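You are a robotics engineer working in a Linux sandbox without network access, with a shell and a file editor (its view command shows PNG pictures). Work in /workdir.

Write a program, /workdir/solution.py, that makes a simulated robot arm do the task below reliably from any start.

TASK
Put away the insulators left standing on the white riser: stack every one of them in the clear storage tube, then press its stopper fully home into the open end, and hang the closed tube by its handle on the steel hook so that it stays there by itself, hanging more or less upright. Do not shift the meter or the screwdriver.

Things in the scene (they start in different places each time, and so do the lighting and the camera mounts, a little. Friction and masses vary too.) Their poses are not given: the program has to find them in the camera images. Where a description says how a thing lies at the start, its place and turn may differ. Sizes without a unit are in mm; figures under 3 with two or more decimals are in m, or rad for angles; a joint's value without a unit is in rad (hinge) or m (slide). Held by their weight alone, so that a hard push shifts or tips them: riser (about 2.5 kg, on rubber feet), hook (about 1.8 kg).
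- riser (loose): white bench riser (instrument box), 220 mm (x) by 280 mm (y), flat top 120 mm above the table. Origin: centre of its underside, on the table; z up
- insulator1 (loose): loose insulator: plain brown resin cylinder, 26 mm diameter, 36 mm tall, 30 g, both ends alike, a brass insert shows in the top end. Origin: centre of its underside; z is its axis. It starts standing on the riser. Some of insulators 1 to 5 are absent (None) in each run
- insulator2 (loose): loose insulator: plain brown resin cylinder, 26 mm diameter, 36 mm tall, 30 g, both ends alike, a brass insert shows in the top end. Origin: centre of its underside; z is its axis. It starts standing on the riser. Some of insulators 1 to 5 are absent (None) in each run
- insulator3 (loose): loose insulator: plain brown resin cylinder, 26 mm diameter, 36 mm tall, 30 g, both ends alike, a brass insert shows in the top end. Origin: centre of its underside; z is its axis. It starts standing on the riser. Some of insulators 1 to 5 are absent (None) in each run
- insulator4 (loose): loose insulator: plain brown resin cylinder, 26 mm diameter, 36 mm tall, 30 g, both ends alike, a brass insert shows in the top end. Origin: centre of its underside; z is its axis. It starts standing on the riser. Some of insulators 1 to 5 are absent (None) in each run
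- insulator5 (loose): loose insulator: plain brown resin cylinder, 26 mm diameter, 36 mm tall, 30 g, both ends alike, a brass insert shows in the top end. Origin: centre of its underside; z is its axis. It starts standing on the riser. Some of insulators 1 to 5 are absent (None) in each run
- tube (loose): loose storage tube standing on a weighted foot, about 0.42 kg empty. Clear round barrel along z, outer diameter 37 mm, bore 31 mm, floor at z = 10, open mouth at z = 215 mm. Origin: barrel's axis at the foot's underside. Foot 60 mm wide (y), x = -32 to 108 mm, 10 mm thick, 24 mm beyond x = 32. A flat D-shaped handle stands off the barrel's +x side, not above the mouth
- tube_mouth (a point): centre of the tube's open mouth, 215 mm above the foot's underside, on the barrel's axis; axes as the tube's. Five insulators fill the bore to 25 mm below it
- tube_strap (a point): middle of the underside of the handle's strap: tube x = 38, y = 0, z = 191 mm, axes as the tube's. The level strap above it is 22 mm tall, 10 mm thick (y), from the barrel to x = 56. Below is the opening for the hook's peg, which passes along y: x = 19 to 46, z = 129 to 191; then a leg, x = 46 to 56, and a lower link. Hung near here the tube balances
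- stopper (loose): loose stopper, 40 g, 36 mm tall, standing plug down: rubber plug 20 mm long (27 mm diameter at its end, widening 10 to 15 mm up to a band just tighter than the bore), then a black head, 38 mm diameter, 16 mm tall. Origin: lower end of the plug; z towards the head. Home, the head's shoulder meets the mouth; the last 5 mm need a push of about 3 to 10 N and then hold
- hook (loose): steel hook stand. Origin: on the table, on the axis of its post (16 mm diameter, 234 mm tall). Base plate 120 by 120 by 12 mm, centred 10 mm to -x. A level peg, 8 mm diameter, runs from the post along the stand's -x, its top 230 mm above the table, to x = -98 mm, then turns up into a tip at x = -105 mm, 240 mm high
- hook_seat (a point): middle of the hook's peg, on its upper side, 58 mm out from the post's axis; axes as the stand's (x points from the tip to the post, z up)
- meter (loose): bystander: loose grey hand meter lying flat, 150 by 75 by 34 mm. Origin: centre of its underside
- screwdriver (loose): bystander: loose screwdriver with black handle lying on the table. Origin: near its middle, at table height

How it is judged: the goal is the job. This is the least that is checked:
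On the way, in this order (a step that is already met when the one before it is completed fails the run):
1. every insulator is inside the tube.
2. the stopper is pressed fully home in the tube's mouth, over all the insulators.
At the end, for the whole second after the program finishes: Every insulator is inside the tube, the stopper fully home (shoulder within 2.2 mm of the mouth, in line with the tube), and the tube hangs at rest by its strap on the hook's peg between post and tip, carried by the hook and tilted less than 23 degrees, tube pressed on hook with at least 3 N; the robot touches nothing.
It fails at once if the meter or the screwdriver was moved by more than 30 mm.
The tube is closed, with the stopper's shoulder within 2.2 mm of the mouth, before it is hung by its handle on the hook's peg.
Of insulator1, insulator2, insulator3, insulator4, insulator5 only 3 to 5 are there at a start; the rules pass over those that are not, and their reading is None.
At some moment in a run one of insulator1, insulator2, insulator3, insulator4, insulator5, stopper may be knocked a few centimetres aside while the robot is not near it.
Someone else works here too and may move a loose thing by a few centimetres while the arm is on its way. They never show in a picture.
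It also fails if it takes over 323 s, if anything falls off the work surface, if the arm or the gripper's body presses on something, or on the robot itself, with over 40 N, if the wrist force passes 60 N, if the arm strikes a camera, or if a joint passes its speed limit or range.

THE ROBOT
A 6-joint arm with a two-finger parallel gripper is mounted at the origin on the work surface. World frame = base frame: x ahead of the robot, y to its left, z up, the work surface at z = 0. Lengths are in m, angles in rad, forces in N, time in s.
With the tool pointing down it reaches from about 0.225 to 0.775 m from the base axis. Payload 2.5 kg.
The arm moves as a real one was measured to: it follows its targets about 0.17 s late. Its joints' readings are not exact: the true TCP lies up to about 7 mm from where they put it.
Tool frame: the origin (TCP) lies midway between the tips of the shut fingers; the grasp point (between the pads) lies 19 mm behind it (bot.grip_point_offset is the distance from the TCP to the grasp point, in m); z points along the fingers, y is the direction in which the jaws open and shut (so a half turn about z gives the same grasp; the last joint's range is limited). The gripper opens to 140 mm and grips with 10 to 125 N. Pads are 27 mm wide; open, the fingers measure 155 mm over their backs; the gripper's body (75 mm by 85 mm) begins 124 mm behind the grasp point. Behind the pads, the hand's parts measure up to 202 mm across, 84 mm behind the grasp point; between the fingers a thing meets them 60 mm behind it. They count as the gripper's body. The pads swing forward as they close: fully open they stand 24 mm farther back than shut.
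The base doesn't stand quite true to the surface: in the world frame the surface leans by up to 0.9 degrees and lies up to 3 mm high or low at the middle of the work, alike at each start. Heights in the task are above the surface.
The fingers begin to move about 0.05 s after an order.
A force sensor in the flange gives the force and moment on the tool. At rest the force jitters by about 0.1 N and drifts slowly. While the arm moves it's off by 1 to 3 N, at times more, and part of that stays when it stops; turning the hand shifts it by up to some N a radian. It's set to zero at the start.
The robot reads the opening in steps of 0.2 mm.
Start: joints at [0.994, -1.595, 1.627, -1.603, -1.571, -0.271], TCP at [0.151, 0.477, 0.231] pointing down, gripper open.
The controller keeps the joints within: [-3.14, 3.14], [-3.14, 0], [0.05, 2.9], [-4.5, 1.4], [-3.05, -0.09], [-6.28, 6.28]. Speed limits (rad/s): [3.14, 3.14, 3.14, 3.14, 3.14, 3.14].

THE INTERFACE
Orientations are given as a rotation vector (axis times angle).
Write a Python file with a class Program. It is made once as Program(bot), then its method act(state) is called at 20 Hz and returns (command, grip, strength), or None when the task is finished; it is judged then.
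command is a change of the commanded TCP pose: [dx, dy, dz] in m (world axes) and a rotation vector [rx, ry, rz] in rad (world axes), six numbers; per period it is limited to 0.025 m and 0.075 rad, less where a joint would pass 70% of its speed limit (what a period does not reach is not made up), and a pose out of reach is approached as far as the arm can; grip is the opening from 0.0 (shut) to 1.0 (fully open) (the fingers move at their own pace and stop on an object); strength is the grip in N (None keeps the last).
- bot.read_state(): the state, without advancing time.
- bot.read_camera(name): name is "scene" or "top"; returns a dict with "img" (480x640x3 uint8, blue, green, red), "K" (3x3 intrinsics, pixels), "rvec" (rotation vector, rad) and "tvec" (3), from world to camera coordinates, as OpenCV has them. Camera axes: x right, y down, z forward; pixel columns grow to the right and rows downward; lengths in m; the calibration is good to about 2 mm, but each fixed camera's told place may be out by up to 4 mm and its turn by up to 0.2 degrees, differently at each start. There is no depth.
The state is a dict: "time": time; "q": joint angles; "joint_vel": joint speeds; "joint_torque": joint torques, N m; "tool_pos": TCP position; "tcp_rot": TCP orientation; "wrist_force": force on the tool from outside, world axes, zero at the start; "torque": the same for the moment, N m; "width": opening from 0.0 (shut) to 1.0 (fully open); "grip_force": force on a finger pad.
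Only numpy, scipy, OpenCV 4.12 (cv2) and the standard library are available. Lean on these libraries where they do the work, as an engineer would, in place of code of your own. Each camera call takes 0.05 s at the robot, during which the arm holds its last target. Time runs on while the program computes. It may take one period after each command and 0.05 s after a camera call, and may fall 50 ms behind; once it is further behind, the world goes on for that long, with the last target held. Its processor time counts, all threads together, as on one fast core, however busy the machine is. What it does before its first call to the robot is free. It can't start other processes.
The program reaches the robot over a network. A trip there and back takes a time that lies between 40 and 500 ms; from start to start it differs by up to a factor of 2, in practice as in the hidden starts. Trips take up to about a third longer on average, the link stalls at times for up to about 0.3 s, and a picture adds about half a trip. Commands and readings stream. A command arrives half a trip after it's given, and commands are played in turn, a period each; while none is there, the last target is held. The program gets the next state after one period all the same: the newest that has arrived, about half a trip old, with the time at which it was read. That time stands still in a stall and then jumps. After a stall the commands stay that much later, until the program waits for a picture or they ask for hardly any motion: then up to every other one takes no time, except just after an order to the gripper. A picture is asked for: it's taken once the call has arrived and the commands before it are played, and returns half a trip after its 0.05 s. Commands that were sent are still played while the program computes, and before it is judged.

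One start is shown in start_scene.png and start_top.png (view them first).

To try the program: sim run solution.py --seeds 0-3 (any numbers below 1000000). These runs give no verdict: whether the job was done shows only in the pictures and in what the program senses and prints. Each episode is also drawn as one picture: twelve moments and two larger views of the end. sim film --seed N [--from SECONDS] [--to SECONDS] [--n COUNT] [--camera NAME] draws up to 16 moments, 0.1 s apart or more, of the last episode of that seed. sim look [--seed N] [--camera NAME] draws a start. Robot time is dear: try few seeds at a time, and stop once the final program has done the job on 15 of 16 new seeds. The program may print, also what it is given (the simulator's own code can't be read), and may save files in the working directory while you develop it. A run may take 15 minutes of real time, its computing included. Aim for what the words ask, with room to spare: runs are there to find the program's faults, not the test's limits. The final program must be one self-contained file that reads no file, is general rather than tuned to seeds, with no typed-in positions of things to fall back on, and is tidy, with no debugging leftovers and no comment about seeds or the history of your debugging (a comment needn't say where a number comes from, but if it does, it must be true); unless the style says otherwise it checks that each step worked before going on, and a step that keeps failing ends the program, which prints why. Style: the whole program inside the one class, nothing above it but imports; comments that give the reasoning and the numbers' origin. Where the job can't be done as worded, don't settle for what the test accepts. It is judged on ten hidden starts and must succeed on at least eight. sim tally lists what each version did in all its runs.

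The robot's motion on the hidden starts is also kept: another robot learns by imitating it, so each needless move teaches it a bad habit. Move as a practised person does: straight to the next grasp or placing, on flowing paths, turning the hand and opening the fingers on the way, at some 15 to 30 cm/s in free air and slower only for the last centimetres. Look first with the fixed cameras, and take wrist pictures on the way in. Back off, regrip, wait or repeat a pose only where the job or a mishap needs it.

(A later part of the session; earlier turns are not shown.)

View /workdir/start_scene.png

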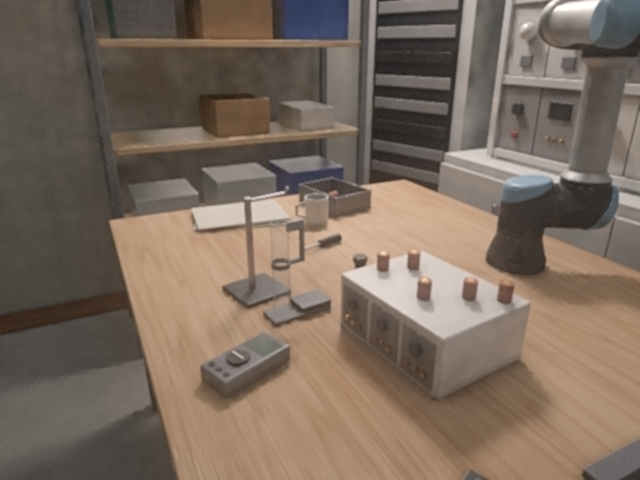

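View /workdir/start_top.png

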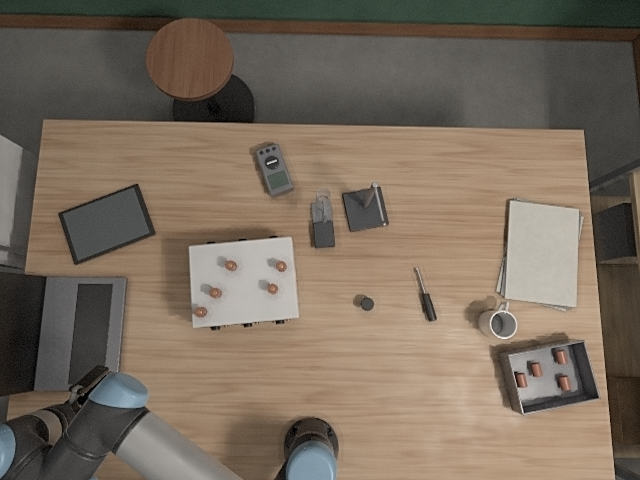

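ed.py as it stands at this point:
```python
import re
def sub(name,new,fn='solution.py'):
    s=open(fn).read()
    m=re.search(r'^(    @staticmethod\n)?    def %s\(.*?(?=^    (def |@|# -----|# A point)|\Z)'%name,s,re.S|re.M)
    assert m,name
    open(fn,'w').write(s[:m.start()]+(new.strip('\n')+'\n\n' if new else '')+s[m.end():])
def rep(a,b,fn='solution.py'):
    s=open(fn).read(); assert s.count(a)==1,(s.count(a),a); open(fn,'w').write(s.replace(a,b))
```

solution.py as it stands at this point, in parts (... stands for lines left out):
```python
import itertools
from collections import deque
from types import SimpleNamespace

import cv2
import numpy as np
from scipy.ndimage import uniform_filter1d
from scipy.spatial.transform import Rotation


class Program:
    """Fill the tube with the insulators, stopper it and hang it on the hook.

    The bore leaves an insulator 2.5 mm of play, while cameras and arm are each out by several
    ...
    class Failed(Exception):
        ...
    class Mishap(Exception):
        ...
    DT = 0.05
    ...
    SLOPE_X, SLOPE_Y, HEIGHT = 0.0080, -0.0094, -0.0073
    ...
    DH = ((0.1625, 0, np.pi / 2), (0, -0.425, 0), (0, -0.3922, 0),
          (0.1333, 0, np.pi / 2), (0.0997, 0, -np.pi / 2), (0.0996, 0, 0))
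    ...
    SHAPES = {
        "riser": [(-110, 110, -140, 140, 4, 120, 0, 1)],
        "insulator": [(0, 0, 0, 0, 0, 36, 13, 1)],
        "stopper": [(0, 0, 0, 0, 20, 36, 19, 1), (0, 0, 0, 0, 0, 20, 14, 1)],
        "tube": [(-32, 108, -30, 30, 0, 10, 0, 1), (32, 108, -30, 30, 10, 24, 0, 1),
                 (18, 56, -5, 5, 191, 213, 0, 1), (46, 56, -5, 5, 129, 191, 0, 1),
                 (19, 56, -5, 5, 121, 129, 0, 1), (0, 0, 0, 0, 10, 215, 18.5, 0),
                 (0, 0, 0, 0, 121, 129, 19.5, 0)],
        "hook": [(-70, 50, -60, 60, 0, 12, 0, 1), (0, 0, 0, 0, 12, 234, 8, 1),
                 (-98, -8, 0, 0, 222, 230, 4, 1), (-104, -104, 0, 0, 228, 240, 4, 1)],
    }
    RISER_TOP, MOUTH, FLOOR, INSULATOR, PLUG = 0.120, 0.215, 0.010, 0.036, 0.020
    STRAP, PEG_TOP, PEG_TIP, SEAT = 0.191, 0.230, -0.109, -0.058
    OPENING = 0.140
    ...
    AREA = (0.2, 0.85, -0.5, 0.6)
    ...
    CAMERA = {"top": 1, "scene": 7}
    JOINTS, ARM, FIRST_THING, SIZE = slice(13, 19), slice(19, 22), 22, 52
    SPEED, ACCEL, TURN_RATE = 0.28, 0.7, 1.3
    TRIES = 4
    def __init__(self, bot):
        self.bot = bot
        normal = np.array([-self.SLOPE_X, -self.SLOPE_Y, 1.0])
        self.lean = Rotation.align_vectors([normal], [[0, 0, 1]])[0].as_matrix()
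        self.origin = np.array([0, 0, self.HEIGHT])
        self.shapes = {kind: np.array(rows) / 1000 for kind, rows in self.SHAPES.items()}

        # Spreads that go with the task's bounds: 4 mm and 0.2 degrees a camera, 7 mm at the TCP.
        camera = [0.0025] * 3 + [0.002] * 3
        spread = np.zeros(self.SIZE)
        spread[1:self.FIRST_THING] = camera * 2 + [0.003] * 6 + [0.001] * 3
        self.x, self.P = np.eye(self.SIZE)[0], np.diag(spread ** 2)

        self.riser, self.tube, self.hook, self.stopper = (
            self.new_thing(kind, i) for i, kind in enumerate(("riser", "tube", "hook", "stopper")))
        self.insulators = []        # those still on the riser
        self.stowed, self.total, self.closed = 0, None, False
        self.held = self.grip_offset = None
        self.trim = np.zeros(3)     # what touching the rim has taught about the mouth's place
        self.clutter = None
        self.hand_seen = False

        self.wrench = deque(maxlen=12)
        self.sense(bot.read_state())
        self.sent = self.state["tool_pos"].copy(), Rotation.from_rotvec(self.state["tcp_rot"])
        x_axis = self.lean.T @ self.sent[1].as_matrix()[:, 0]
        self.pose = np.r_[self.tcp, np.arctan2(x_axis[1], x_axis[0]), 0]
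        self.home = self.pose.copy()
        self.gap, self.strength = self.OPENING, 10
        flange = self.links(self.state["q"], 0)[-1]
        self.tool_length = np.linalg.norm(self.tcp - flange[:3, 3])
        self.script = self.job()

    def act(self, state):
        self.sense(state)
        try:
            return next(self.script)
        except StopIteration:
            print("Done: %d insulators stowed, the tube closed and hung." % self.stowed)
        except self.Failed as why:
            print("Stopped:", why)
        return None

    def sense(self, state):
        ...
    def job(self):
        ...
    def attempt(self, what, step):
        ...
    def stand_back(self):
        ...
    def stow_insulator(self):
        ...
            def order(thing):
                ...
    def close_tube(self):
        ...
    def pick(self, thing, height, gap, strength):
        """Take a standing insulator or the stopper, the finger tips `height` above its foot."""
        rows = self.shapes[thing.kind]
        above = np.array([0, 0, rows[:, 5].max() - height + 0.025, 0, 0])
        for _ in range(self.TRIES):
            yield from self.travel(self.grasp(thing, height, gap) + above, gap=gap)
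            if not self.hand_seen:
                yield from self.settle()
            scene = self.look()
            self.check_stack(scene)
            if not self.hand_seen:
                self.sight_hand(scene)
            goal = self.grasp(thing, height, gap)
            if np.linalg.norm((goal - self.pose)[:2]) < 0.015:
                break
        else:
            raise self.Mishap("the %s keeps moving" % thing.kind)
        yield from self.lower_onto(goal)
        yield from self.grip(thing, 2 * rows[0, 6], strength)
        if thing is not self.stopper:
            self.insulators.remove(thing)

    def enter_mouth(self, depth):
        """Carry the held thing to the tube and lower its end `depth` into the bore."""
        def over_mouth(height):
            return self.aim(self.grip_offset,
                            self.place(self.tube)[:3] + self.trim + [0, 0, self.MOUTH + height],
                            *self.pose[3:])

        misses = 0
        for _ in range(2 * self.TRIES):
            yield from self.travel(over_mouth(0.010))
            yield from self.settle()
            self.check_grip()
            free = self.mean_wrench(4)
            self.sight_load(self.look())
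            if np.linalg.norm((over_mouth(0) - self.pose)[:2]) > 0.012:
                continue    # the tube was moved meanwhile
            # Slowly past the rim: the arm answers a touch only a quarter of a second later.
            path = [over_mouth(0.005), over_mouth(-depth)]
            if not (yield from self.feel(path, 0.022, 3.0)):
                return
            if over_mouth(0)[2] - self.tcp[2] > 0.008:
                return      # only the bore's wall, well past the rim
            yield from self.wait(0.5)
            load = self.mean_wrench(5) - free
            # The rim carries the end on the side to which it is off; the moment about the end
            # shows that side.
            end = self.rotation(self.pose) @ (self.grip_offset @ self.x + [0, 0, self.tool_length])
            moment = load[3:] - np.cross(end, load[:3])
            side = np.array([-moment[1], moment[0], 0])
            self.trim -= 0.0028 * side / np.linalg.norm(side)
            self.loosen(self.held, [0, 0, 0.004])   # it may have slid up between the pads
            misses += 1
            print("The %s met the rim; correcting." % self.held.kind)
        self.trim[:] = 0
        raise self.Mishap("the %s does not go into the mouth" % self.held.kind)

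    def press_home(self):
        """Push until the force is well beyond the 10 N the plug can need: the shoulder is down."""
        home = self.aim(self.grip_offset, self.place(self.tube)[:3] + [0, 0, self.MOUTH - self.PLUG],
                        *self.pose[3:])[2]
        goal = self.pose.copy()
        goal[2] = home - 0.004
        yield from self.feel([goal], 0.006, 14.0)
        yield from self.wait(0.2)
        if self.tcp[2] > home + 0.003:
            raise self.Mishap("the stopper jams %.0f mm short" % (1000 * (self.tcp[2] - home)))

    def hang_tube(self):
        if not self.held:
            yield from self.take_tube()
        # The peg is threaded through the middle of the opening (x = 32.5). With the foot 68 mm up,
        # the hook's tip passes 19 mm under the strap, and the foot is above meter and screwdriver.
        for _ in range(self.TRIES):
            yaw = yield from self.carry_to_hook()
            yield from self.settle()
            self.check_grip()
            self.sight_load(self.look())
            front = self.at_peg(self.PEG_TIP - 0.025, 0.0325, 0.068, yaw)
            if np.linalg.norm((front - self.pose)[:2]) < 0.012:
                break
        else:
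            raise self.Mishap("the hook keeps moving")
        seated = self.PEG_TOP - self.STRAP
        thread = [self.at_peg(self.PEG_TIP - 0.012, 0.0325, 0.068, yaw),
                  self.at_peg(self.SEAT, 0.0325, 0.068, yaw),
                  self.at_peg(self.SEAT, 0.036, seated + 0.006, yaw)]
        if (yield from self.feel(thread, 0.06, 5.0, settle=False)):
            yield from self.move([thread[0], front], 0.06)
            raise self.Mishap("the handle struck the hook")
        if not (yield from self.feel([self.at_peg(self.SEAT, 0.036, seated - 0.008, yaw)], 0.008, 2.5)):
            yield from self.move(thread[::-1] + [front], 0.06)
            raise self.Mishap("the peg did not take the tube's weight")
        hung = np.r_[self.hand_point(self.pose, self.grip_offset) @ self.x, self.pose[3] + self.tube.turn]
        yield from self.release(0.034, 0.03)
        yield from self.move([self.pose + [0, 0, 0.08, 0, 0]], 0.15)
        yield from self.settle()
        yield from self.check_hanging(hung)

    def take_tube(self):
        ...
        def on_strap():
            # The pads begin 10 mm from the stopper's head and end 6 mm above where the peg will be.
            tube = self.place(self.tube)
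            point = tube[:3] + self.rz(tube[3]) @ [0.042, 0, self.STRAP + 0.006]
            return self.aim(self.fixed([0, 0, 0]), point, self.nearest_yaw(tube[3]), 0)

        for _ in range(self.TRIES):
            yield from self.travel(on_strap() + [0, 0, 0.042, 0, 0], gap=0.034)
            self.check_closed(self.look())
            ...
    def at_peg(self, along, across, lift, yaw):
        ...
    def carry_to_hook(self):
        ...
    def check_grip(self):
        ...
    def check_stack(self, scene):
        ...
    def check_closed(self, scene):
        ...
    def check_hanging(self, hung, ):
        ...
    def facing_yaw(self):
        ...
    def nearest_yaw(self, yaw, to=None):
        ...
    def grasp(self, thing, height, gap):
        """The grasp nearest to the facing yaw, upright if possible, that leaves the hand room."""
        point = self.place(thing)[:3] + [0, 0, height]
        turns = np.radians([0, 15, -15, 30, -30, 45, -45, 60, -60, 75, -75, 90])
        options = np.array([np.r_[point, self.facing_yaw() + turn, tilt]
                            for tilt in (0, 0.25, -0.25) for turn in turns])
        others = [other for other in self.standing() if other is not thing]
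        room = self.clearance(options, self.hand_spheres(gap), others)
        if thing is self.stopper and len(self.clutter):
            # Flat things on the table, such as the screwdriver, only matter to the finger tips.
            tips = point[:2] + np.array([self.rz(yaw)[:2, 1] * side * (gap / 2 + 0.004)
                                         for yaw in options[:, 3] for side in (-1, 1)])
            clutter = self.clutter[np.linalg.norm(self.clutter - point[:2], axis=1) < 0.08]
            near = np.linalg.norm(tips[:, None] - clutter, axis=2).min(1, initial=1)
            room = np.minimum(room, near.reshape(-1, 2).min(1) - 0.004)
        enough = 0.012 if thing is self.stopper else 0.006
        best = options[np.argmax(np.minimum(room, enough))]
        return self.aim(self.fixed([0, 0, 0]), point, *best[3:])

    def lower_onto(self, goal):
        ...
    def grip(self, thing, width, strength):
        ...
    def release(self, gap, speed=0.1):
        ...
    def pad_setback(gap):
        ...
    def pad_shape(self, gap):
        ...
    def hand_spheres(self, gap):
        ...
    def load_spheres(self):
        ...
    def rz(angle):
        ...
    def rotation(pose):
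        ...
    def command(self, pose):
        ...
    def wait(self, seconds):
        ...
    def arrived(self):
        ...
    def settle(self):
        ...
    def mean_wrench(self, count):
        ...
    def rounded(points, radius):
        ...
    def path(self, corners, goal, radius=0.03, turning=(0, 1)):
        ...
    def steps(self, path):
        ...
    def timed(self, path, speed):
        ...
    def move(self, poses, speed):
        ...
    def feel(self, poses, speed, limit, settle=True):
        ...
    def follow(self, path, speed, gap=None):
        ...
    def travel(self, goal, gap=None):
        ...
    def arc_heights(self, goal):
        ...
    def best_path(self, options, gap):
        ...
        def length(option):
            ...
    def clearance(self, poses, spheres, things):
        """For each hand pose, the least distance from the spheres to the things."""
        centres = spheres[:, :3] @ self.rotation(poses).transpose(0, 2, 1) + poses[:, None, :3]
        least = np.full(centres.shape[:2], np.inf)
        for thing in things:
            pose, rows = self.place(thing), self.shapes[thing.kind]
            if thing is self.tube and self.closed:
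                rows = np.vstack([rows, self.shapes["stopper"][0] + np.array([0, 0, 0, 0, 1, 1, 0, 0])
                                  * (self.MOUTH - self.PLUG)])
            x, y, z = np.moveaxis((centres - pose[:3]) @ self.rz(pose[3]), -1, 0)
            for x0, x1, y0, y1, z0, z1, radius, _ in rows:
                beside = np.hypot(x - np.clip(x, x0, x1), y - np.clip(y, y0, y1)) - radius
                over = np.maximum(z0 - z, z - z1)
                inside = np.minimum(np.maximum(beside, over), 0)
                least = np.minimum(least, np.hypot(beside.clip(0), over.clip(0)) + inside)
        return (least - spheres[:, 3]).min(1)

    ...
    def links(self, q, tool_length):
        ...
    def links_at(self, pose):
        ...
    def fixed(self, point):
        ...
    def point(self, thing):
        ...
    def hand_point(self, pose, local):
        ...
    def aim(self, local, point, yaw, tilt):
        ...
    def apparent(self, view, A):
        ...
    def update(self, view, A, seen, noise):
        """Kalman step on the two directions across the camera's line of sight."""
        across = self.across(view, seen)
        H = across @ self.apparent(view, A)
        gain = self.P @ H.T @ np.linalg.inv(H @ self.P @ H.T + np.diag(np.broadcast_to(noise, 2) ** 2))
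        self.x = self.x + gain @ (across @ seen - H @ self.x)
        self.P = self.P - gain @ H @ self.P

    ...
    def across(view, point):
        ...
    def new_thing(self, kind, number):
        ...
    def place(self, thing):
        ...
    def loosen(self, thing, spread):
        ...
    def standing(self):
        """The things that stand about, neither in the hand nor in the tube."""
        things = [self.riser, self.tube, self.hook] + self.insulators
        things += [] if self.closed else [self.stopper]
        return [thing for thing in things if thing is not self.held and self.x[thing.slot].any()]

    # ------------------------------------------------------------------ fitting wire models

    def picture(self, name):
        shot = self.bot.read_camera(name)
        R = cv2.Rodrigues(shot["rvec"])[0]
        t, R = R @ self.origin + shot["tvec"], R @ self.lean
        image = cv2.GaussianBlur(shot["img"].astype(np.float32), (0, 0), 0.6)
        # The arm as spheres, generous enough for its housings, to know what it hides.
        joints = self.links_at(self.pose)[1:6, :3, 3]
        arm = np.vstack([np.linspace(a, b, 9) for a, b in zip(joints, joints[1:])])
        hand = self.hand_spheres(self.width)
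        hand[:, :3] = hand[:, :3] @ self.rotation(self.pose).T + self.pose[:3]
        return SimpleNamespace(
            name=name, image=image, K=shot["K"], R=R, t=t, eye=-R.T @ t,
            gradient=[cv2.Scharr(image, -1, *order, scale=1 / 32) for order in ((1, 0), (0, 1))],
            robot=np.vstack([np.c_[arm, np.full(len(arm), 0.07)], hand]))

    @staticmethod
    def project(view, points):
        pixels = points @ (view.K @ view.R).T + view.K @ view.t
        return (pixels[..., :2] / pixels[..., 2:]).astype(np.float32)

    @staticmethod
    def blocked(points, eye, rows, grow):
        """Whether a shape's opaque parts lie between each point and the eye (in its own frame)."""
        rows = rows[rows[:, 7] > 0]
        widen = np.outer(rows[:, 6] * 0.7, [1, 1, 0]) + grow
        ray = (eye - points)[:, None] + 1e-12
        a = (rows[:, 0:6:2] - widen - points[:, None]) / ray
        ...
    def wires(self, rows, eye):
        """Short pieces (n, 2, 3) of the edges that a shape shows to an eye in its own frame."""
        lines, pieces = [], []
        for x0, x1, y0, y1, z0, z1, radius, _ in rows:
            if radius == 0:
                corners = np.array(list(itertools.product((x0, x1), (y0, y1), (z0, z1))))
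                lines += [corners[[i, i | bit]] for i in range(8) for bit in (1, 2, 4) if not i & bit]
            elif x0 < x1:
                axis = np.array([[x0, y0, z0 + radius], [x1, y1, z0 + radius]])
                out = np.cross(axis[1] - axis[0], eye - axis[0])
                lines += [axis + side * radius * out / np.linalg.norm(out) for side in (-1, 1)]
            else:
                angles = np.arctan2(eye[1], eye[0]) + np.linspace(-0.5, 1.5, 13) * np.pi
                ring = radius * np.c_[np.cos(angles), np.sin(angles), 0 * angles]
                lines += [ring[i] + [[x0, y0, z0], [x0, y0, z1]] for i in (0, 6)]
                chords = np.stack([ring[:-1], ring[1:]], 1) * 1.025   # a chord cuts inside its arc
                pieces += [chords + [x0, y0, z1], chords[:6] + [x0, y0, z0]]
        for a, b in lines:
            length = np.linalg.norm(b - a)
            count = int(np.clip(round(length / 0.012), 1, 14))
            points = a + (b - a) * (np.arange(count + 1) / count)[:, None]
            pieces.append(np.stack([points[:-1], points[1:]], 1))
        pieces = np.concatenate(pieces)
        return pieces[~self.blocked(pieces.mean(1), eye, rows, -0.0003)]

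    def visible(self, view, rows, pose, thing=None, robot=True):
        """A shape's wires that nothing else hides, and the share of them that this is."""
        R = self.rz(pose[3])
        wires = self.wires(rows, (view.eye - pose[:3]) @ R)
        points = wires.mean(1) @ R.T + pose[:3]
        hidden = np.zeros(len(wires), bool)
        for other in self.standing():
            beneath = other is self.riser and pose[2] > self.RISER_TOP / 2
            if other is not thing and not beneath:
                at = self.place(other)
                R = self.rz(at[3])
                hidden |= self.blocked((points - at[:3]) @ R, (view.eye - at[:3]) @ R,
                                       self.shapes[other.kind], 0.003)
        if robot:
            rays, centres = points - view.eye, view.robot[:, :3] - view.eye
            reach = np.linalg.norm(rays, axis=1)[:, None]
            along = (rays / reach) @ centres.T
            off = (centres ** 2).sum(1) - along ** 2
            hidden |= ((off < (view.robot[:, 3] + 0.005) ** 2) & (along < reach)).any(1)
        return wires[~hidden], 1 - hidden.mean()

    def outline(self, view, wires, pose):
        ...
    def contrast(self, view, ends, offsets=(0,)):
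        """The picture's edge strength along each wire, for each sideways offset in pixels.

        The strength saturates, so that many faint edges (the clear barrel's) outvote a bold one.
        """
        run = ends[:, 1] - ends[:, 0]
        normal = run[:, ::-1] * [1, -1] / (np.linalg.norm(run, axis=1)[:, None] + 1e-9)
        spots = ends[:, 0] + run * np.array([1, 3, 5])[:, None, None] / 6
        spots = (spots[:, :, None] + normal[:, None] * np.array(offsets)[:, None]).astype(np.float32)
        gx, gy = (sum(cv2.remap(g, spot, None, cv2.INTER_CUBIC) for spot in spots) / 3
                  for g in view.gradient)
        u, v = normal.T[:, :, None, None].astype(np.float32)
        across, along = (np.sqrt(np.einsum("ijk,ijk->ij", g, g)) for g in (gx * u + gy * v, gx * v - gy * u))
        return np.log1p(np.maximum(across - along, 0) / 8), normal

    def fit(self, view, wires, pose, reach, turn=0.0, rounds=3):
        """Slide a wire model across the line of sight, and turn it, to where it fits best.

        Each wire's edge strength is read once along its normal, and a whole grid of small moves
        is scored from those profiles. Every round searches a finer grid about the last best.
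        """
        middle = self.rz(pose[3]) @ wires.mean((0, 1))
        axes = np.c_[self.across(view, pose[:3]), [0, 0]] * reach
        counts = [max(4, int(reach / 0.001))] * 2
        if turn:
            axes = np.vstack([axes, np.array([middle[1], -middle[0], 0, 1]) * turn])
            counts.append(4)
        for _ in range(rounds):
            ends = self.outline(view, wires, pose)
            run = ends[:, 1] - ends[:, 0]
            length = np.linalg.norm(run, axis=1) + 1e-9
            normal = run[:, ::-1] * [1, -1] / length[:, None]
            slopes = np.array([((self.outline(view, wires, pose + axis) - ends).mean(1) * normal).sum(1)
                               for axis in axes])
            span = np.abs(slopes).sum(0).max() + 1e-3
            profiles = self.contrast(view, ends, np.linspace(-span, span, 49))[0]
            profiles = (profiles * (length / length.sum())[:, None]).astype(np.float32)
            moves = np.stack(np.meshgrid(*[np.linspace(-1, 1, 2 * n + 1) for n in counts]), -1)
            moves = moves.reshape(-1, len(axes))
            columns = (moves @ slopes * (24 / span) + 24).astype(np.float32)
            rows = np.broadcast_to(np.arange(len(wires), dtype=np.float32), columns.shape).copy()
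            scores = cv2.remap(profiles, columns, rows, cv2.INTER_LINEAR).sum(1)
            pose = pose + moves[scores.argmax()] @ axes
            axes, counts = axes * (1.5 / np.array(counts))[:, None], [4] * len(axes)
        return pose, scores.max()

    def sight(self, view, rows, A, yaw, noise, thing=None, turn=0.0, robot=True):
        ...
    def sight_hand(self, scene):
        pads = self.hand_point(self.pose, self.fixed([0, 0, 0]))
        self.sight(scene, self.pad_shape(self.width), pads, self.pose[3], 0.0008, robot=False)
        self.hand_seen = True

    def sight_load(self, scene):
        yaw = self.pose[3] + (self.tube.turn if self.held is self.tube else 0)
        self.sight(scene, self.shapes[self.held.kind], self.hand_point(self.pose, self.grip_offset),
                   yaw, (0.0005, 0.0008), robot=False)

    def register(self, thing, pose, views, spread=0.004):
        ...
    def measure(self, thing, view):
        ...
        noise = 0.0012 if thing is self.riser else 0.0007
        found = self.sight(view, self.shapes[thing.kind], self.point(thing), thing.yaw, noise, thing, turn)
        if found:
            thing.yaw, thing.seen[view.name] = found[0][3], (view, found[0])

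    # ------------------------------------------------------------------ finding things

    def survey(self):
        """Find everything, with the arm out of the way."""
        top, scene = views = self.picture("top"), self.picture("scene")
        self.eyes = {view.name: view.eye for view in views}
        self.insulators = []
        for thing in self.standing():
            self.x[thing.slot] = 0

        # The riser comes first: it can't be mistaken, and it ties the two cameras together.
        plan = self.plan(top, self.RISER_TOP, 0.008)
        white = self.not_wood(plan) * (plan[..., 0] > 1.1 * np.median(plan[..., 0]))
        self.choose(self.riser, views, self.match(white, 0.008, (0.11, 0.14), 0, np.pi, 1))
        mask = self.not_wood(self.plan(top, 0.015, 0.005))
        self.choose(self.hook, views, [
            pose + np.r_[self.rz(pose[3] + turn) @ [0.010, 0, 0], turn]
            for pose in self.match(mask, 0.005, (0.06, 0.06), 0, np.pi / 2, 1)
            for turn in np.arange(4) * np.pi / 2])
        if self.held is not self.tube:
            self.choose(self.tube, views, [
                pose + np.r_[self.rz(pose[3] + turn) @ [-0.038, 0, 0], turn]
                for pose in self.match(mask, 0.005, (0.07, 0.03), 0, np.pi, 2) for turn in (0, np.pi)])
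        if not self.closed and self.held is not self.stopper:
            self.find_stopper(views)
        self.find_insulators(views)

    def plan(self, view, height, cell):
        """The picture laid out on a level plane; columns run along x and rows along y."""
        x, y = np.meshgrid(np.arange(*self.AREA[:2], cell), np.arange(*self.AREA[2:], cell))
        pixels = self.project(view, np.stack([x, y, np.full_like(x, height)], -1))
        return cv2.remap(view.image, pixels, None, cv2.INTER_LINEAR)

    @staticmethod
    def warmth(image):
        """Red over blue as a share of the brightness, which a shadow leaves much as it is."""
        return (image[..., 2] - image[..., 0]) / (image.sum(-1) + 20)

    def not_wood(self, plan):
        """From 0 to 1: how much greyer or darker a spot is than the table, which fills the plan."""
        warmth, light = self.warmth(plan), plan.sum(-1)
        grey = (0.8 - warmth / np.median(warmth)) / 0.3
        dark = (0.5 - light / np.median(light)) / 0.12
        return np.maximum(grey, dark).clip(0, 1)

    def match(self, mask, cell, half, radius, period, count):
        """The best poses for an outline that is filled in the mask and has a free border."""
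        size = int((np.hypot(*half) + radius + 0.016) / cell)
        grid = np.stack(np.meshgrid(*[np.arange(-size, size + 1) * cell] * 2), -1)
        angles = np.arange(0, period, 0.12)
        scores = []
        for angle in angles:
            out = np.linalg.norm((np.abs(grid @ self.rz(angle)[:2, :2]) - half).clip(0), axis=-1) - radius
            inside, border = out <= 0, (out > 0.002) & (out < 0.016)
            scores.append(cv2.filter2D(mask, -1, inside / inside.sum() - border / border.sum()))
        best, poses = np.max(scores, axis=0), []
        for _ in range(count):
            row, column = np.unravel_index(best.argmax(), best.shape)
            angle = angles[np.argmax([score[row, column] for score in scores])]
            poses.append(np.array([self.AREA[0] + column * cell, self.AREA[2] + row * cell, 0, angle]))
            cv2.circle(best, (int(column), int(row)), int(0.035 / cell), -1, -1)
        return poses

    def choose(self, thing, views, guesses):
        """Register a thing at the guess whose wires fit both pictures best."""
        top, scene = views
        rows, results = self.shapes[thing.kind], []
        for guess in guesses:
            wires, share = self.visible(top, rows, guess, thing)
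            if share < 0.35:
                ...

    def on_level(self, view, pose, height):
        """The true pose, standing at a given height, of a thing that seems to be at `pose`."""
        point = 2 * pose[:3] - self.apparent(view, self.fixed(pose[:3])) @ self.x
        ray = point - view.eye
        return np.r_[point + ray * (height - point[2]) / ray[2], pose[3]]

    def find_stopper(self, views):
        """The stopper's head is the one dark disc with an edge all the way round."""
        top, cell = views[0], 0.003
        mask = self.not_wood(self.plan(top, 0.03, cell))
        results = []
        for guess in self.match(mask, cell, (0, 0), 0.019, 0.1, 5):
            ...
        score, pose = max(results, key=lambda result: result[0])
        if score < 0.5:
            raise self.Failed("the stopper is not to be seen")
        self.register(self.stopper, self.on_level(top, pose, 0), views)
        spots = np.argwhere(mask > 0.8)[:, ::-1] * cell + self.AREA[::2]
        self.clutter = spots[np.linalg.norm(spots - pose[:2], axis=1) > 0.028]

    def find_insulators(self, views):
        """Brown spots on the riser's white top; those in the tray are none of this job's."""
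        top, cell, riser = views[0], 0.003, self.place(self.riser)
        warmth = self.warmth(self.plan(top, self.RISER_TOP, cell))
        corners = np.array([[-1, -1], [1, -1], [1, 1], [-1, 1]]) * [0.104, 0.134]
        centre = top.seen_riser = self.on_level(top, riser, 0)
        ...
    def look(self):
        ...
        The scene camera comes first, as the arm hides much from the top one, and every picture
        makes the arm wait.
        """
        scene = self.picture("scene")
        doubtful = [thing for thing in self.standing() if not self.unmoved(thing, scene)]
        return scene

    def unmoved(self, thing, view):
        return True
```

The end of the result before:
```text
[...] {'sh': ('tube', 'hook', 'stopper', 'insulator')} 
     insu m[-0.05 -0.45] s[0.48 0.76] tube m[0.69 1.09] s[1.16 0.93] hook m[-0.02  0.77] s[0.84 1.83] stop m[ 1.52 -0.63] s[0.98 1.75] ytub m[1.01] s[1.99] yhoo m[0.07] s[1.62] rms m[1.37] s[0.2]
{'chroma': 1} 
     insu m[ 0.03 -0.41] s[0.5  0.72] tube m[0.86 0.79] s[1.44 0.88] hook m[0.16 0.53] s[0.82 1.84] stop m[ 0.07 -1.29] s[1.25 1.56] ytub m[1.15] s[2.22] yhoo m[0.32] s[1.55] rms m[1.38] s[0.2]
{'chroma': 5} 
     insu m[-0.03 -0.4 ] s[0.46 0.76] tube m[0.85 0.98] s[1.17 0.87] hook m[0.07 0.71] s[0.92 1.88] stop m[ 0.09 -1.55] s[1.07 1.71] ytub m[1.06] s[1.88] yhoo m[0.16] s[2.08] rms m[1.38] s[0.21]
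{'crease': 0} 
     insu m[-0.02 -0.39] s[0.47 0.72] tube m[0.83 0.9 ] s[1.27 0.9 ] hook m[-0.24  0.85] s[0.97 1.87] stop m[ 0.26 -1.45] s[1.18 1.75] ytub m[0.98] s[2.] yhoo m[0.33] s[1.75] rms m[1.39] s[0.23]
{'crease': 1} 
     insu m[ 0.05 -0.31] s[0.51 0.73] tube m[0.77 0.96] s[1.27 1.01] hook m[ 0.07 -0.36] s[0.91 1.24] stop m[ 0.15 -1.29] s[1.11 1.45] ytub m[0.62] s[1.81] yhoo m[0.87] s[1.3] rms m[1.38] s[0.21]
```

```bash
cd /workdir; cp solution.py sol_v0.py; cat > e3.py <<'E'
from ed import *
rep("from scipy.spatial","from scipy.signal import fftconvolve\nfrom scipy.spatial")
sub('picture','''
    def picture(self, name):
        shot = self.bot.read_camera(name)
        R = cv2.Rodrigues(shot["rvec"])[0]
        t, R = R @ self.origin + shot["tvec"], R @ self.lean
        image = shot["img"].astype(np.float32)
        # Colour counts threefold against brightness, as things change it and shadows don't.
        vivid = cv2.transform(image, 3 * np.eye(3) - 2 / 3)
        view = SimpleNamespace(
            name=name, image=image, K=shot["K"], R=R, t=t, eye=-R.T @ t,
            gradient=[cv2.Scharr(vivid, -1, *order, scale=1 / 32) for order in ((1, 0), (0, 1))])
        self.eyes[name] = view.eye
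        return view

    def robot_spheres(self, pose):
        """Arm and hand as spheres in the surface frame, to know what they hide."""
        joints = self.links_at(pose)[1:6, :3, 3]
        arm = np.vstack([np.linspace(a, b, n) for a, b, n in zip(joints, joints[1:], (9, 9, 4, 3))])
        hand = self.hand_spheres(self.width)
        hand[:, :3] = hand[:, :3] @ self.rotation(pose).T + pose[:3]
        return np.vstack([np.c_[arm, np.full(len(arm), 0.062)], hand])
''')
rep("""        self.eyes = {view.name: view.eye for view in views}
""","""        self.robot = self.robot_spheres(self.pose)
""")
rep("        self.clutter = None\n","        self.clutter, self.robot, self.eyes = None, None, {}\n")
rep("        self.trim = np.zeros(3)     # what touching the rim has taught about the mouth's place\n","")
rep("""                corners = np.array(list(itertools.product((x0, x1), (y0, y1), (z0, z1))))
                lines += [corners[[i, i | bit]] for i in range(8) for bit in (1, 2, 4) if not i & bit]
""","""                # A box gives its outline: the edges between a face that is seen and one that isn't.
                bounds = np.array([(x0, x1), (y0, y1), (z0, z1)])
                facing = (eye[:, None] - bounds) * [-1, 1] > 0
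                for (a, b), i, j in itertools.product(((0, 1), (0, 2), (1, 2)), (0, 1), (0, 1)):
                    if facing[a, i] != facing[b, j]:
                        line = bounds.T.copy()
                        line[:, a], line[:, b] = bounds[a, i], bounds[b, j]
                        lines.append(line)
""")
rep("z0, z1, radius, _ in rows:\n            if radius == 0","z0, z1, radius, opaque in rows:\n            if radius == 0")
rep("pieces += [chords + [x0, y0, z1], chords[:6]","pieces += [chords[6 * int(opaque):] + [x0, y0, z1], chords[:6]")
sub('visible','''
    def hidden(self, eye, points, thing=None, robot=None):
        """Which points the other things, or the robot's spheres, hide from an eye."""
        hidden = np.zeros(len(points), bool)
        for other in self.standing():
            above = other is self.riser and points[:, 2].min() > self.RISER_TOP - 0.015
            if other is not thing and not above:
                at = self.place(other)
                R = self.rz(at[3])
                hidden |= self.blocked((points - at[:3]) @ R, (eye - at[:3]) @ R,
                                       self.shapes[other.kind], 0.003)
        if robot is not None:
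            rays, centres = points - eye, robot[:, :3] - eye
            reach = np.linalg.norm(rays, axis=1)[:, None]
            along = (rays / reach) @ centres.T
            off = (centres ** 2).sum(1) - along ** 2
            hidden |= ((off < (robot[:, 3] + 0.005) ** 2) & (along < reach)).any(1)
        return hidden

    def visible(self, view, rows, pose, thing=None, robot=True):
        """A shape's wires that nothing else hides, and the share of them that this is."""
        R = self.rz(pose[3])
        wires = self.wires(rows, (view.eye - pose[:3]) @ R)
        hidden = self.hidden(view.eye, wires.mean(1) @ R.T + pose[:3], thing, self.robot if robot else None)
        return wires[~hidden], 1 - hidden.mean()
''')
rep("np.log1p(np.maximum(across - along, 0) / 8), normal","np.log1p(np.maximum(across - along, 0) / 8)")
rep("np.linspace(-span, span, 49))[0]","np.linspace(-span, span, 49))")
rep("counts = [max(4, int(reach / 0.001))] * 2","counts = [max(4, int(reach / 0.0015))] * 2")
sub('sight','''
    def fit_silhouette(self, view, rows, pose, turns):
        """Refine a pose in the top picture, where shadows lie close beside the true edges.

        Red minus blue, less a share of the brightness, is level on sunlit and shaded wood alike.
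        The camera blurs it by about 1.6 pixels, so a silhouette blurred as much is fitted to it.
        """
        angles = np.arange(16) * np.pi / 8
        solids = [np.array([(x + r * np.cos(a), y + r * np.sin(a), z) for x in {x0, x1}
                            for y in {y0, y1} for z in (z0, z1) for a in (angles if r else [0])])
                  for x0, x1, y0, y1, z0, z1, r, _ in rows]
        pixels = self.outline(view, np.vstack(solids), pose)
        low, high = (pixels.min(0).astype(int) - 7).clip(0), pixels.max(0).astype(int) + 8
        patch = view.image[low[1]:high[1], low[0]:high[0]]
        height, width = patch.shape[:2]
        light = cv2.GaussianBlur(cv2.cvtColor(patch, cv2.COLOR_BGR2GRAY), (0, 0), 1.6)
        tint = (patch[..., 2] - patch[..., 0] - 0.15 * light).ravel()
        # Four coverages: of the first solid, the second, the other opaque ones, the clear ones.
        layers = [(solid, min(i, 2) if opaque else 3) for i, (solid, opaque) in enumerate(zip(solids, rows[:, 7]))]
        layers.sort(key=lambda layer: layer[1] != 3)

        def cover(pose):
            canvas = np.zeros((4 * height, 4 * width, 4), np.uint8)
            for solid, channel in layers:
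                corners = (self.outline(view, solid, pose) - low) * 4 + 1.5
                hull = cv2.convexHull(np.round(corners * 16).astype(np.int32))
                cv2.fillConvexPoly(canvas, hull, (255 * np.eye(4)[channel]).tolist(), shift=4)
            small = cv2.resize(canvas, (width, height), interpolation=cv2.INTER_AREA)
            return cv2.GaussianBlur(small.astype(np.float32) / 255, (0, 0), 1.6).reshape(-1, 4)

        axes = np.vstack([np.c_[self.across(view, pose[:3]), [0, 0]] * 0.001, [0, 0, 0, 0.02]])[:2 + turns]
        changes = np.array([cover(pose + axis) - cover(pose - axis) for axis in axes]) / 2
        ground = np.c_[np.ones(len(tint)), np.indices((height, width)).reshape(2, -1).T / 50]
        weight = np.ones(len(tint))
        for _ in range(5):
            covered = cover(pose)
            near = covered.sum(1) > 0.01
            basis, w = np.c_[covered, ground][near], weight[near]
            levels = np.linalg.lstsq(basis * w[:, None], tint[near] * w, rcond=None)[0]
            misfit = tint[near] - basis @ levels
            w = weight[near] = 1 / np.hypot(1, misfit / 2)
            basis = np.c_[(changes[:, near] @ levels[:4]).T, basis]
            pose = pose + np.linalg.lstsq(basis * w[:, None], misfit * w, rcond=None)[0][:len(axes)] @ axes
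        return pose

    def sight(self, view, rows, A, yaw, noise, thing=None):
        """Fit a shape's wires near where the filter expects them, and tell the filter."""
        seems = self.apparent(view, A)
        pose = np.r_[seems @ self.x, yaw]
        wires, share = self.visible(view, rows, pose, thing, robot=thing is not None)
        if share < 0.35:
            return None
        H = self.across(view, pose[:3]) @ seems
        reach = np.clip(3 * np.sqrt(np.diag(H @ self.P @ H.T).max()), 0.003, 0.014)
        pose = self.fit(view, wires, pose, reach)[0]
        self.update(view, A, pose[:3], np.array(noise) / share)
        return pose
''')
rep("0.0008, robot=False)","0.0008)")
rep("(0.0005, 0.0008), robot=False)","(0.0005, 0.001))")
sub('register','''
    def register(self, thing, pose, top=None):
        """Put a thing into the filter afresh, from a rough pose; the top picture refines it."""
        self.x[thing.slot], thing.yaw, thing.seen = pose[:3], pose[3], {}
        self.P[thing.slot], self.P[:, thing.slot] = 0, 0
        self.loosen(thing, [0.02, 0.02, 0.0004])
        if top:
            rows, pose = self.shapes[thing.kind], self.seeming(top, pose)
            if thing is self.riser:
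                pose = self.fit(top, self.visible(top, rows, pose, thing)[0], pose, 0.003, 0.02)[0]
            else:
                pose = self.fit_silhouette(top, rows, pose, thing.kind in ("tube", "hook"))
            thing.yaw = pose[3]
            self.update(top, self.point(thing), pose[:3], 0.0012 if thing is self.riser else 0.0006)
            self.remember(thing, top, pose)

    def seeming(self, view, pose):
        return np.r_[self.apparent(view, self.fixed(pose[:3])) @ self.x, pose[3]]

    def remember(self, thing, view, pose):
        """Keep the strength of a thing's edges, to tell later whether it is still there."""
        wires = self.visible(view, self.shapes[thing.kind], pose, thing)[0]
        ends = self.outline(view, wires, pose)
        thing.seen[view.name] = (wires.mean(1) @ self.rz(pose[3]).T + pose[:3], ends,
                                 self.contrast(view, ends)[:, 0])
''')
sub('measure','''
    def measure(self, thing, scene):
        # Heights in the picture are the less sure: a shadow may lie along the lower edge.
        noise = {"insulator": (0.0005, 0.0008), "tube": (0.0007, 0.001)}.get(thing.kind, (0.001, 0.0015))
        pose = self.sight(scene, self.shapes[thing.kind], self.point(thing), thing.yaw, noise, thing)
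        if pose is not None:
            self.remember(thing, scene, pose)
''')
sub('survey','''
    def survey(self):
        """Find everything, with the arm out of the way."""
        top, scene = self.picture("top"), self.picture("scene")
        self.robot = self.robot_spheres(self.pose)
        self.insulators = []
        for thing in self.standing():
            self.x[thing.slot] = 0
        # The riser comes first: it can't be mistaken, and it ties the two cameras together.
        self.find(self.riser, top, scene)

        spots = self.brown_spots(top)
        self.total = self.total or len(spots)
        in_hand = self.held is not None and self.held.kind == "insulator"
        if not 3 <= self.total <= 5 or len(spots) + self.stowed + in_hand != self.total:
            raise self.Failed("%d insulators stand on the riser and %d are stowed, which does not "
                              "add up" % (len(spots), self.stowed))
        free = [self.new_thing("insulator", number) for number in range(4, 10)]
        free = [thing for thing in free if not (in_hand and thing.slot == self.held.slot)]
        for thing, spot in zip(free, spots):
            self.insulators.append(thing)
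            self.register(thing, spot, top)
        for thing in self.insulators:
            self.measure(thing, scene)

        for thing in self.hook, self.tube, self.stopper:
            if thing is not self.held and not (thing is self.stopper and self.closed):
                self.find(thing, top, scene)

    def find(self, thing, top, scene):
        """Search the top picture for a thing, then measure it in both."""
        if thing.kind == "insulator":
            others = [self.place(other) for other in self.insulators if other is not thing]
            spots = [spot for spot in self.brown_spots(top)
                     if all(np.linalg.norm(spot - other) > 0.015 for other in others)]
            pose = min(spots, key=lambda spot: np.linalg.norm(spot - self.place(thing)), default=None)
        elif thing is self.stopper:
            pose = self.dark_disc(top)
        else:
            pose = self.best_guess(thing, top, scene)
        if pose is None:
            raise self.Mishap("the %s is not to be seen" % thing.kind)
        self.register(thing, pose, top)
        self.measure(thing, scene)
''')
sub('match','''
    def match(self, mask, cell, half, radius, period, count):
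        """The best poses for an outline that is filled in the mask and has a free border."""
        size = int((np.hypot(*half) + radius + 0.016) / cell)
        grid = np.stack(np.meshgrid(*[np.arange(-size, size + 1) * cell] * 2), -1)
        angles = np.arange(0, period, np.pi / 20)
        kernels = []
        for angle in angles:
            out = np.linalg.norm((np.abs(grid @ self.rz(angle)[:2, :2]) - half).clip(0), axis=-1) - radius
            inside, border = out <= 0, (out > 0.002) & (out < 0.016)
            kernels.append(inside / inside.sum() - border / border.sum())
        scores = fftconvolve(np.float32([mask]), np.float32(kernels), axes=(1, 2))[:, size:-size, size:-size]
        best, poses = scores.max(0), []
        for _ in range(count):
            row, column = np.unravel_index(best.argmax(), best.shape)
            angle = angles[scores[:, row, column].argmax()]
            poses.append(np.array([self.AREA[0] + column * cell, self.AREA[2] + row * cell, 0, angle]))
            cv2.circle(best, (int(column), int(row)), int(0.035 / cell), -1, -1)
        return poses
''')
sub('choose','''
    def best_guess(self, thing, top, scene):
        """Match the footprint of riser, tube or hook; the wires then settle which way it faces."""
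        rows = self.shapes[thing.kind]
        middle, half = rows[0, :2].mean(), (rows[0, 1:4:2] - rows[0, 0:4:2]) / 2
        if thing is self.riser:
            cell, turns, plan = 0.009, [0], self.plan(top, self.RISER_TOP, 0.009)
            mask = self.not_wood(plan) * (plan[..., 0] > 1.1 * np.median(plan[..., 0]))
        else:
            cell, turns = 0.006, np.arange(0, 4, 1 if thing is self.hook else 2) * np.pi / 2
            mask = self.not_wood(self.plan(top, 0.015, cell))
        best, best_score = None, 0.5
        period = np.pi / 2 if thing is self.hook else np.pi
        for found, turn in itertools.product(self.match(mask, cell, half, 0, period, 1), turns):
            pose = found + np.r_[self.rz(found[3] + turn) @ [-middle, 0, 0], turn]
            wires, share = self.visible(top, rows, pose, thing)
            if share < 0.7:
                continue
            pose, score = self.fit(top, wires, pose, cell, 0.1, rounds=2)
            pose = self.on_level(top, pose, 0)
            if thing is not self.riser:
                seems = self.seeming(scene, pose)
                wires, share = self.visible(scene, rows, seems, thing)
                score += self.fit(scene, wires, seems, 0.005, rounds=1)[1] if share > 0.2 else 0
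            if score > best_score:
                best, best_score = pose, score
        return best
''')
sub('find_stopper','''
    def dark_disc(self, top):
        """The stopper's head is the one dark disc with an edge all the way round."""
        cell = 0.003
        mask = self.not_wood(self.plan(top, 0.03, cell))
        angles = np.linspace(0, 2 * np.pi, 13)
        rim = np.c_[0.019 * np.cos(angles), 0.019 * np.sin(angles), np.full(13, 0.032)]
        wires = np.stack([rim[:-1], rim[1:]], 1)
        best, best_score = None, 0.5
        for guess in self.match(mask, cell, (0, 0), 0.019, 0.1, 5):
            pose = self.fit(top, wires, guess, 0.004, rounds=2)[0]
            score = np.percentile(self.contrast(top, self.outline(top, wires, pose)), 20)
            if score > best_score:
                best, best_score = self.on_level(top, pose, 0), score
        self.clutter = np.argwhere(mask > 0.8)[:, ::-1] * cell + self.AREA[::2]
        return best
''')
rep("""        if thing is self.stopper and len(self.clutter):""","""        if thing is self.stopper:""")
rep("""            clutter = self.clutter[np.linalg.norm(self.clutter - point[:2], axis=1) < 0.08]
""","""            away = np.linalg.norm(self.clutter - point[:2], axis=1)
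            clutter = self.clutter[(away > 0.03) & (away < 0.08)]
""")
sub('find_insulators','''
    def brown_spots(self, top):
        """Poses of the insulators on the riser's white top; the tray's are not part of the job."""
        cell, riser = 0.003, self.place(self.riser) + [0, 0, self.RISER_TOP, 0]
        warmth = self.warmth(self.plan(top, self.RISER_TOP, cell))
        centre = self.seeming(top, riser)
        corners = np.array([[-1, -1], [1, -1], [1, 1], [-1, 1]]) * [0.104, 0.134]
        corners = corners @ self.rz(riser[3])[:2, :2].T + centre[:2]
        outline = np.round((corners - self.AREA[::2]) / cell).astype(np.int32)
        on_riser = cv2.fillConvexPoly(np.zeros(warmth.shape, np.uint8), outline, 1) > 0
        brown = (warmth > np.median(warmth[on_riser]) + 0.07) & on_riser
        brown = cv2.morphologyEx(brown.astype(np.uint8), cv2.MORPH_OPEN, np.ones((5, 5)))
        _, _, stats, centres = cv2.connectedComponentsWithStats(brown)
        spots = centres[1:] * cell + self.AREA[::2]
        # A spot is the middle of an outline, which lies half way up the insulator.
        middle = self.INSULATOR / 2
        return [self.on_level(top, np.r_[spot, self.RISER_TOP, 0], self.RISER_TOP + middle)
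                - [0, 0, middle, 0] for spot in spots]
''')
sub('look','''
    def look(self, *needed):
        """See whether the things needed next still stand where they did; follow those that don't.

        The scene camera comes first, as the arm hides much from the top one; that is only asked
        when there is a doubt it can settle, because every picture makes the arm wait.
        """
        scene, top = self.picture("scene"), None
        self.robot = self.robot_spheres(self.pose)
        for thing in needed:
            unmoved = self.unmoved(thing, scene)
            if unmoved and "top" in thing.seen:
                continue
            if self.in_top_view(thing, self.robot):
                top = top or self.picture("top")
                if not self.unmoved(thing, top):
                    self.find(thing, top, scene)
            elif unmoved is False:
                self.search(thing, scene)
        return scene

    def in_top_view(self, thing, robot):
        """Whether the robot leaves the top camera a clear view of a thing's surroundings."""
        rows = self.shapes[thing.kind]
        x = np.linspace(rows[:, 0].min() - 0.04, rows[:, 1].max() + 0.04, 3)
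        y = np.linspace(rows[:, 2].min() - 0.04, rows[:, 3].max() + 0.04, 3)
        points = np.array(list(itertools.product(x, y, [rows[0, 5]])))
        pose = self.place(thing)
        return not self.hidden(self.eyes["top"], points @ self.rz(pose[3]).T + pose[:3], robot=robot,
                               others=False).any()

    def search(self, thing, scene):
        """Look for a small thing in the scene picture alone, near where it stood."""
        raise self.Mishap("the %s was moved" % thing.kind)
''')
rep("def hidden(self, eye, points, thing=None, robot=None):","def hidden(self, eye, points, thing=None, robot=None, others=True):")
rep("""        for other in self.standing():
            above""","""        for other in self.standing() if others else []:
            above""")
sub('unmoved','''
    def unmoved(self, thing, view):
        """Whether a thing's edges still show where they did; None if this view can't tell."""
        if view.name not in thing.seen:
            return None
        points, ends, before = thing.seen[view.name]
        shown = ~self.hidden(view.eye, points, thing, self.robot)
        if before[shown].sum() < 0.4 * before.sum():
            return None
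        now = self.contrast(view, ends[shown])[:, 0]
        return bool(np.minimum(now, before[shown]).sum() > 0.7 * before[shown].sum())
''')
rep("""            scene = self.look()
            self.check_stack""","""            scene = self.look(thing, *[self.stopper] * (len(self.insulators) == 1))
            self.check_stack""")
rep("""            self.sight_load(self.look())
            if np.linalg.norm((over""","""            self.sight_load(self.look(self.tube, *self.insulators))
            if np.linalg.norm((over""")
rep("""            self.sight_load(self.look())
            front""","""            self.sight_load(self.look(self.hook))
            front""")
rep("self.check_closed(self.look())","self.check_closed(self.look(self.tube, self.hook, self.riser))")
rep("self.place(self.tube)[:3] + self.trim + [0","self.place(self.tube)[:3] + [0")
rep("        misses = 0\n","")
rep("            misses += 1\n","")
rep("        self.trim[:] = 0\n","")
rep("""            self.trim -= 0.0028 * side / np.linalg.norm(side)
            self.loosen(self.held, [0, 0, 0.004])   # it may have slid up between the pads
""","""            self.touched_rim(side / np.linalg.norm(side))
""")
rep("""    def press_home(self):""","""    def touched_rim(self, side):
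        \"\"\"Tell the filter that the held thing is off to one side by a little more than its play.\"\"\"
        self.loosen(self.tube, [0.0015, 0.0015, 0])
        self.loosen(self.held, [0.001, 0.001, 0.004])   # it may have slid up between the pads
        off = self.hand_point(self.pose, self.grip_offset) - self.point(self.tube)
        self.correct(side[None] @ off, [0.0035], 0.0008)

    def press_home(self):""")
rep("""        H = across @ self.apparent(view, A)
        gain = self.P @ H.T @ np.linalg.inv(H @ self.P @ H.T + np.diag(np.broadcast_to(noise, 2) ** 2))
        self.x = self.x + gain @ (across @ seen - H @ self.x)
""","""        self.correct(across @ self.apparent(view, A), across @ seen, noise)

    def correct(self, H, measured, noise):
        gain = self.P @ H.T @ np.linalg.inv(H @ self.P @ H.T + np.eye(len(H)) * np.square(noise))
        self.x = self.x + gain @ (measured - H @ self.x)
""")
rep("except self.Failed as why:","except (self.Failed, self.Mishap) as why:")
E
python3 e3.py; OMP_NUM_THREADS=1 python3 off.py
cat > dev.py <<'E'
import sys,os,time,pickle,traceback; sys.path.insert(0,'/workdir')
import numpy as np
import solution
np.set_printoptions(precision=1,suppress=True,linewidth=200)
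class Rec:
    def __init__(s,bot,p): s.bot=bot; s.p=p; s.ev=[]
    def read_state(s): r=s.bot.read_state(); s.ev.append(('rs',r)); return r
    def read_camera(s,n): r=s.bot.read_camera(n); s.ev.append(('cam',n,r,s.p.pose.copy(),s.p.state['time'])); return r
class Program(solution.Program):
    V=1
    def __init__(s,bot):
        s.id='%06d'%(time.time_ns()//1000%1000000); s.rec=Rec(bot,s); s.lines=[]; print('id',s.id); super().__init__(s.rec)
    def say(s,*a,v=1):
        t=' '.join(['%.2f'%s.state['time']]+[str(x) for x in a]); s.lines.append(t)
        if v<1: print(t)
    def act(s,st):
        s.rec.ev.append(('st',st,s.pose.copy(),s.gap)); t=time.process_time()
        try: r=super().act(st)
        except Exception: print(traceback.format_exc()); r=None
        t=time.process_time()-t
        if t>.06: s.say('cpu %.2f'%t)
        if r is None and not getattr(s,'replay',0): os.makedirs('/workdir/runs',exist_ok=True); pickle.dump((s.rec.ev,s.lines),open('/workdir/runs/%s.pkl'%s.id,'wb'))
        return r
    def update(s,view,A,seen,noise):
        if view.name=='scene': s.say('  inn',sys._getframe(2).f_code.co_name,getattr(sys._getframe(1).f_locals.get('thing'),'kind',''),s.across(view,seen)@(seen-s.apparent(view,A)@s.x)*1e3)
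        super().update(view,A,seen,noise)
    def unmoved(s,t,v):
        r=super().unmoved(t,v)
        if not r: s.say('unmoved',t.kind,v.name,r,v=r is None)
        return r
    def feel(s,*a,**k):
        r=yield from super().feel(*a,**k); s.say('feel',sys._getframe(1).f_code.co_name,r,s.tcp*1e3); return r
    def touched_rim(s,side): s.say('rim',side*10,s.mean_wrench(5)*[1,1,1,100,100,100],v=0); super().touched_rim(side)
    def grip(s,t,*a):
        yield from super().grip(t,*a); s.say('grip',t.kind,'w %.1f'%(s.width*1e3),s.grip_offset@s.x*1e3,'yaw',np.degrees(s.pose[3:]),'face %.0f'%np.degrees(s.facing_yaw()))
E
cat > show.py <<'E'
import pickle,sys,numpy as np
np.set_printoptions(precision=1,suppress=True,linewidth=200)
ev,lines=pickle.load(open('runs/%s.pkl'%sys.argv[1],'rb'))
if len(sys.argv)==2: print('\n'.join(lines))
else:
  for a,b in zip(sys.argv[2::2],sys.argv[3::2]):
    for e in ev:
        if e[0]=='st' and float(a)<=e[1]['time']<=float(b):
            l=e[1]; print('%.2f'%l['time'],e[2][:3]*1e3,l['tool_pos']*1e3,l['wrist_force'],l['torque']*100,'w %.1f g %.1f'%(l['width']*140,l['grip_force']))
        if e[0]=='cam' and float(a)<=e[4]<=float(b): print('pic',e[1])
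    print()
E
```

```text
0 0.58 5 5 [-0.6, -0.5] [ 524.7 -130.2] [-5.6 -0.8] [-1.   2.3] [ 0.4 -0.2] [-1.  -1.1] [-1.   0.3] [-0.6  0.4] [0.7 0.3] [2.4 1.9] [0.3 0.5]
1 0.58 5 5 [-0.1, 0.5] [ 510.2 -232.9] [ 5.4 -6.4] [ 1.4 -1.5] [-0.5 -0.5] [0.3 0.3] [ 0.7 -0.5] [ 0.1 -0.6] [0.2 2.3] [-0.5  2.1] [ 2.  -1.2]
Traceback (most recent call last):
  File "/workdir/off.py", line 16, in <module>
    try: p.survey()
         ~~~~~~~~^^
  File "/workdir/solution.py", line 981, in survey
    self.find(thing, top, scene)
    ~~~~~~~~~^^^^^^^^^^^^^^^^^^^
  File "/workdir/solution.py", line 995, in find
    raise self.Mishap("the %s is not to be seen" % thing.kind)
solution.Program.Mishap: the tube is not to be seen
```

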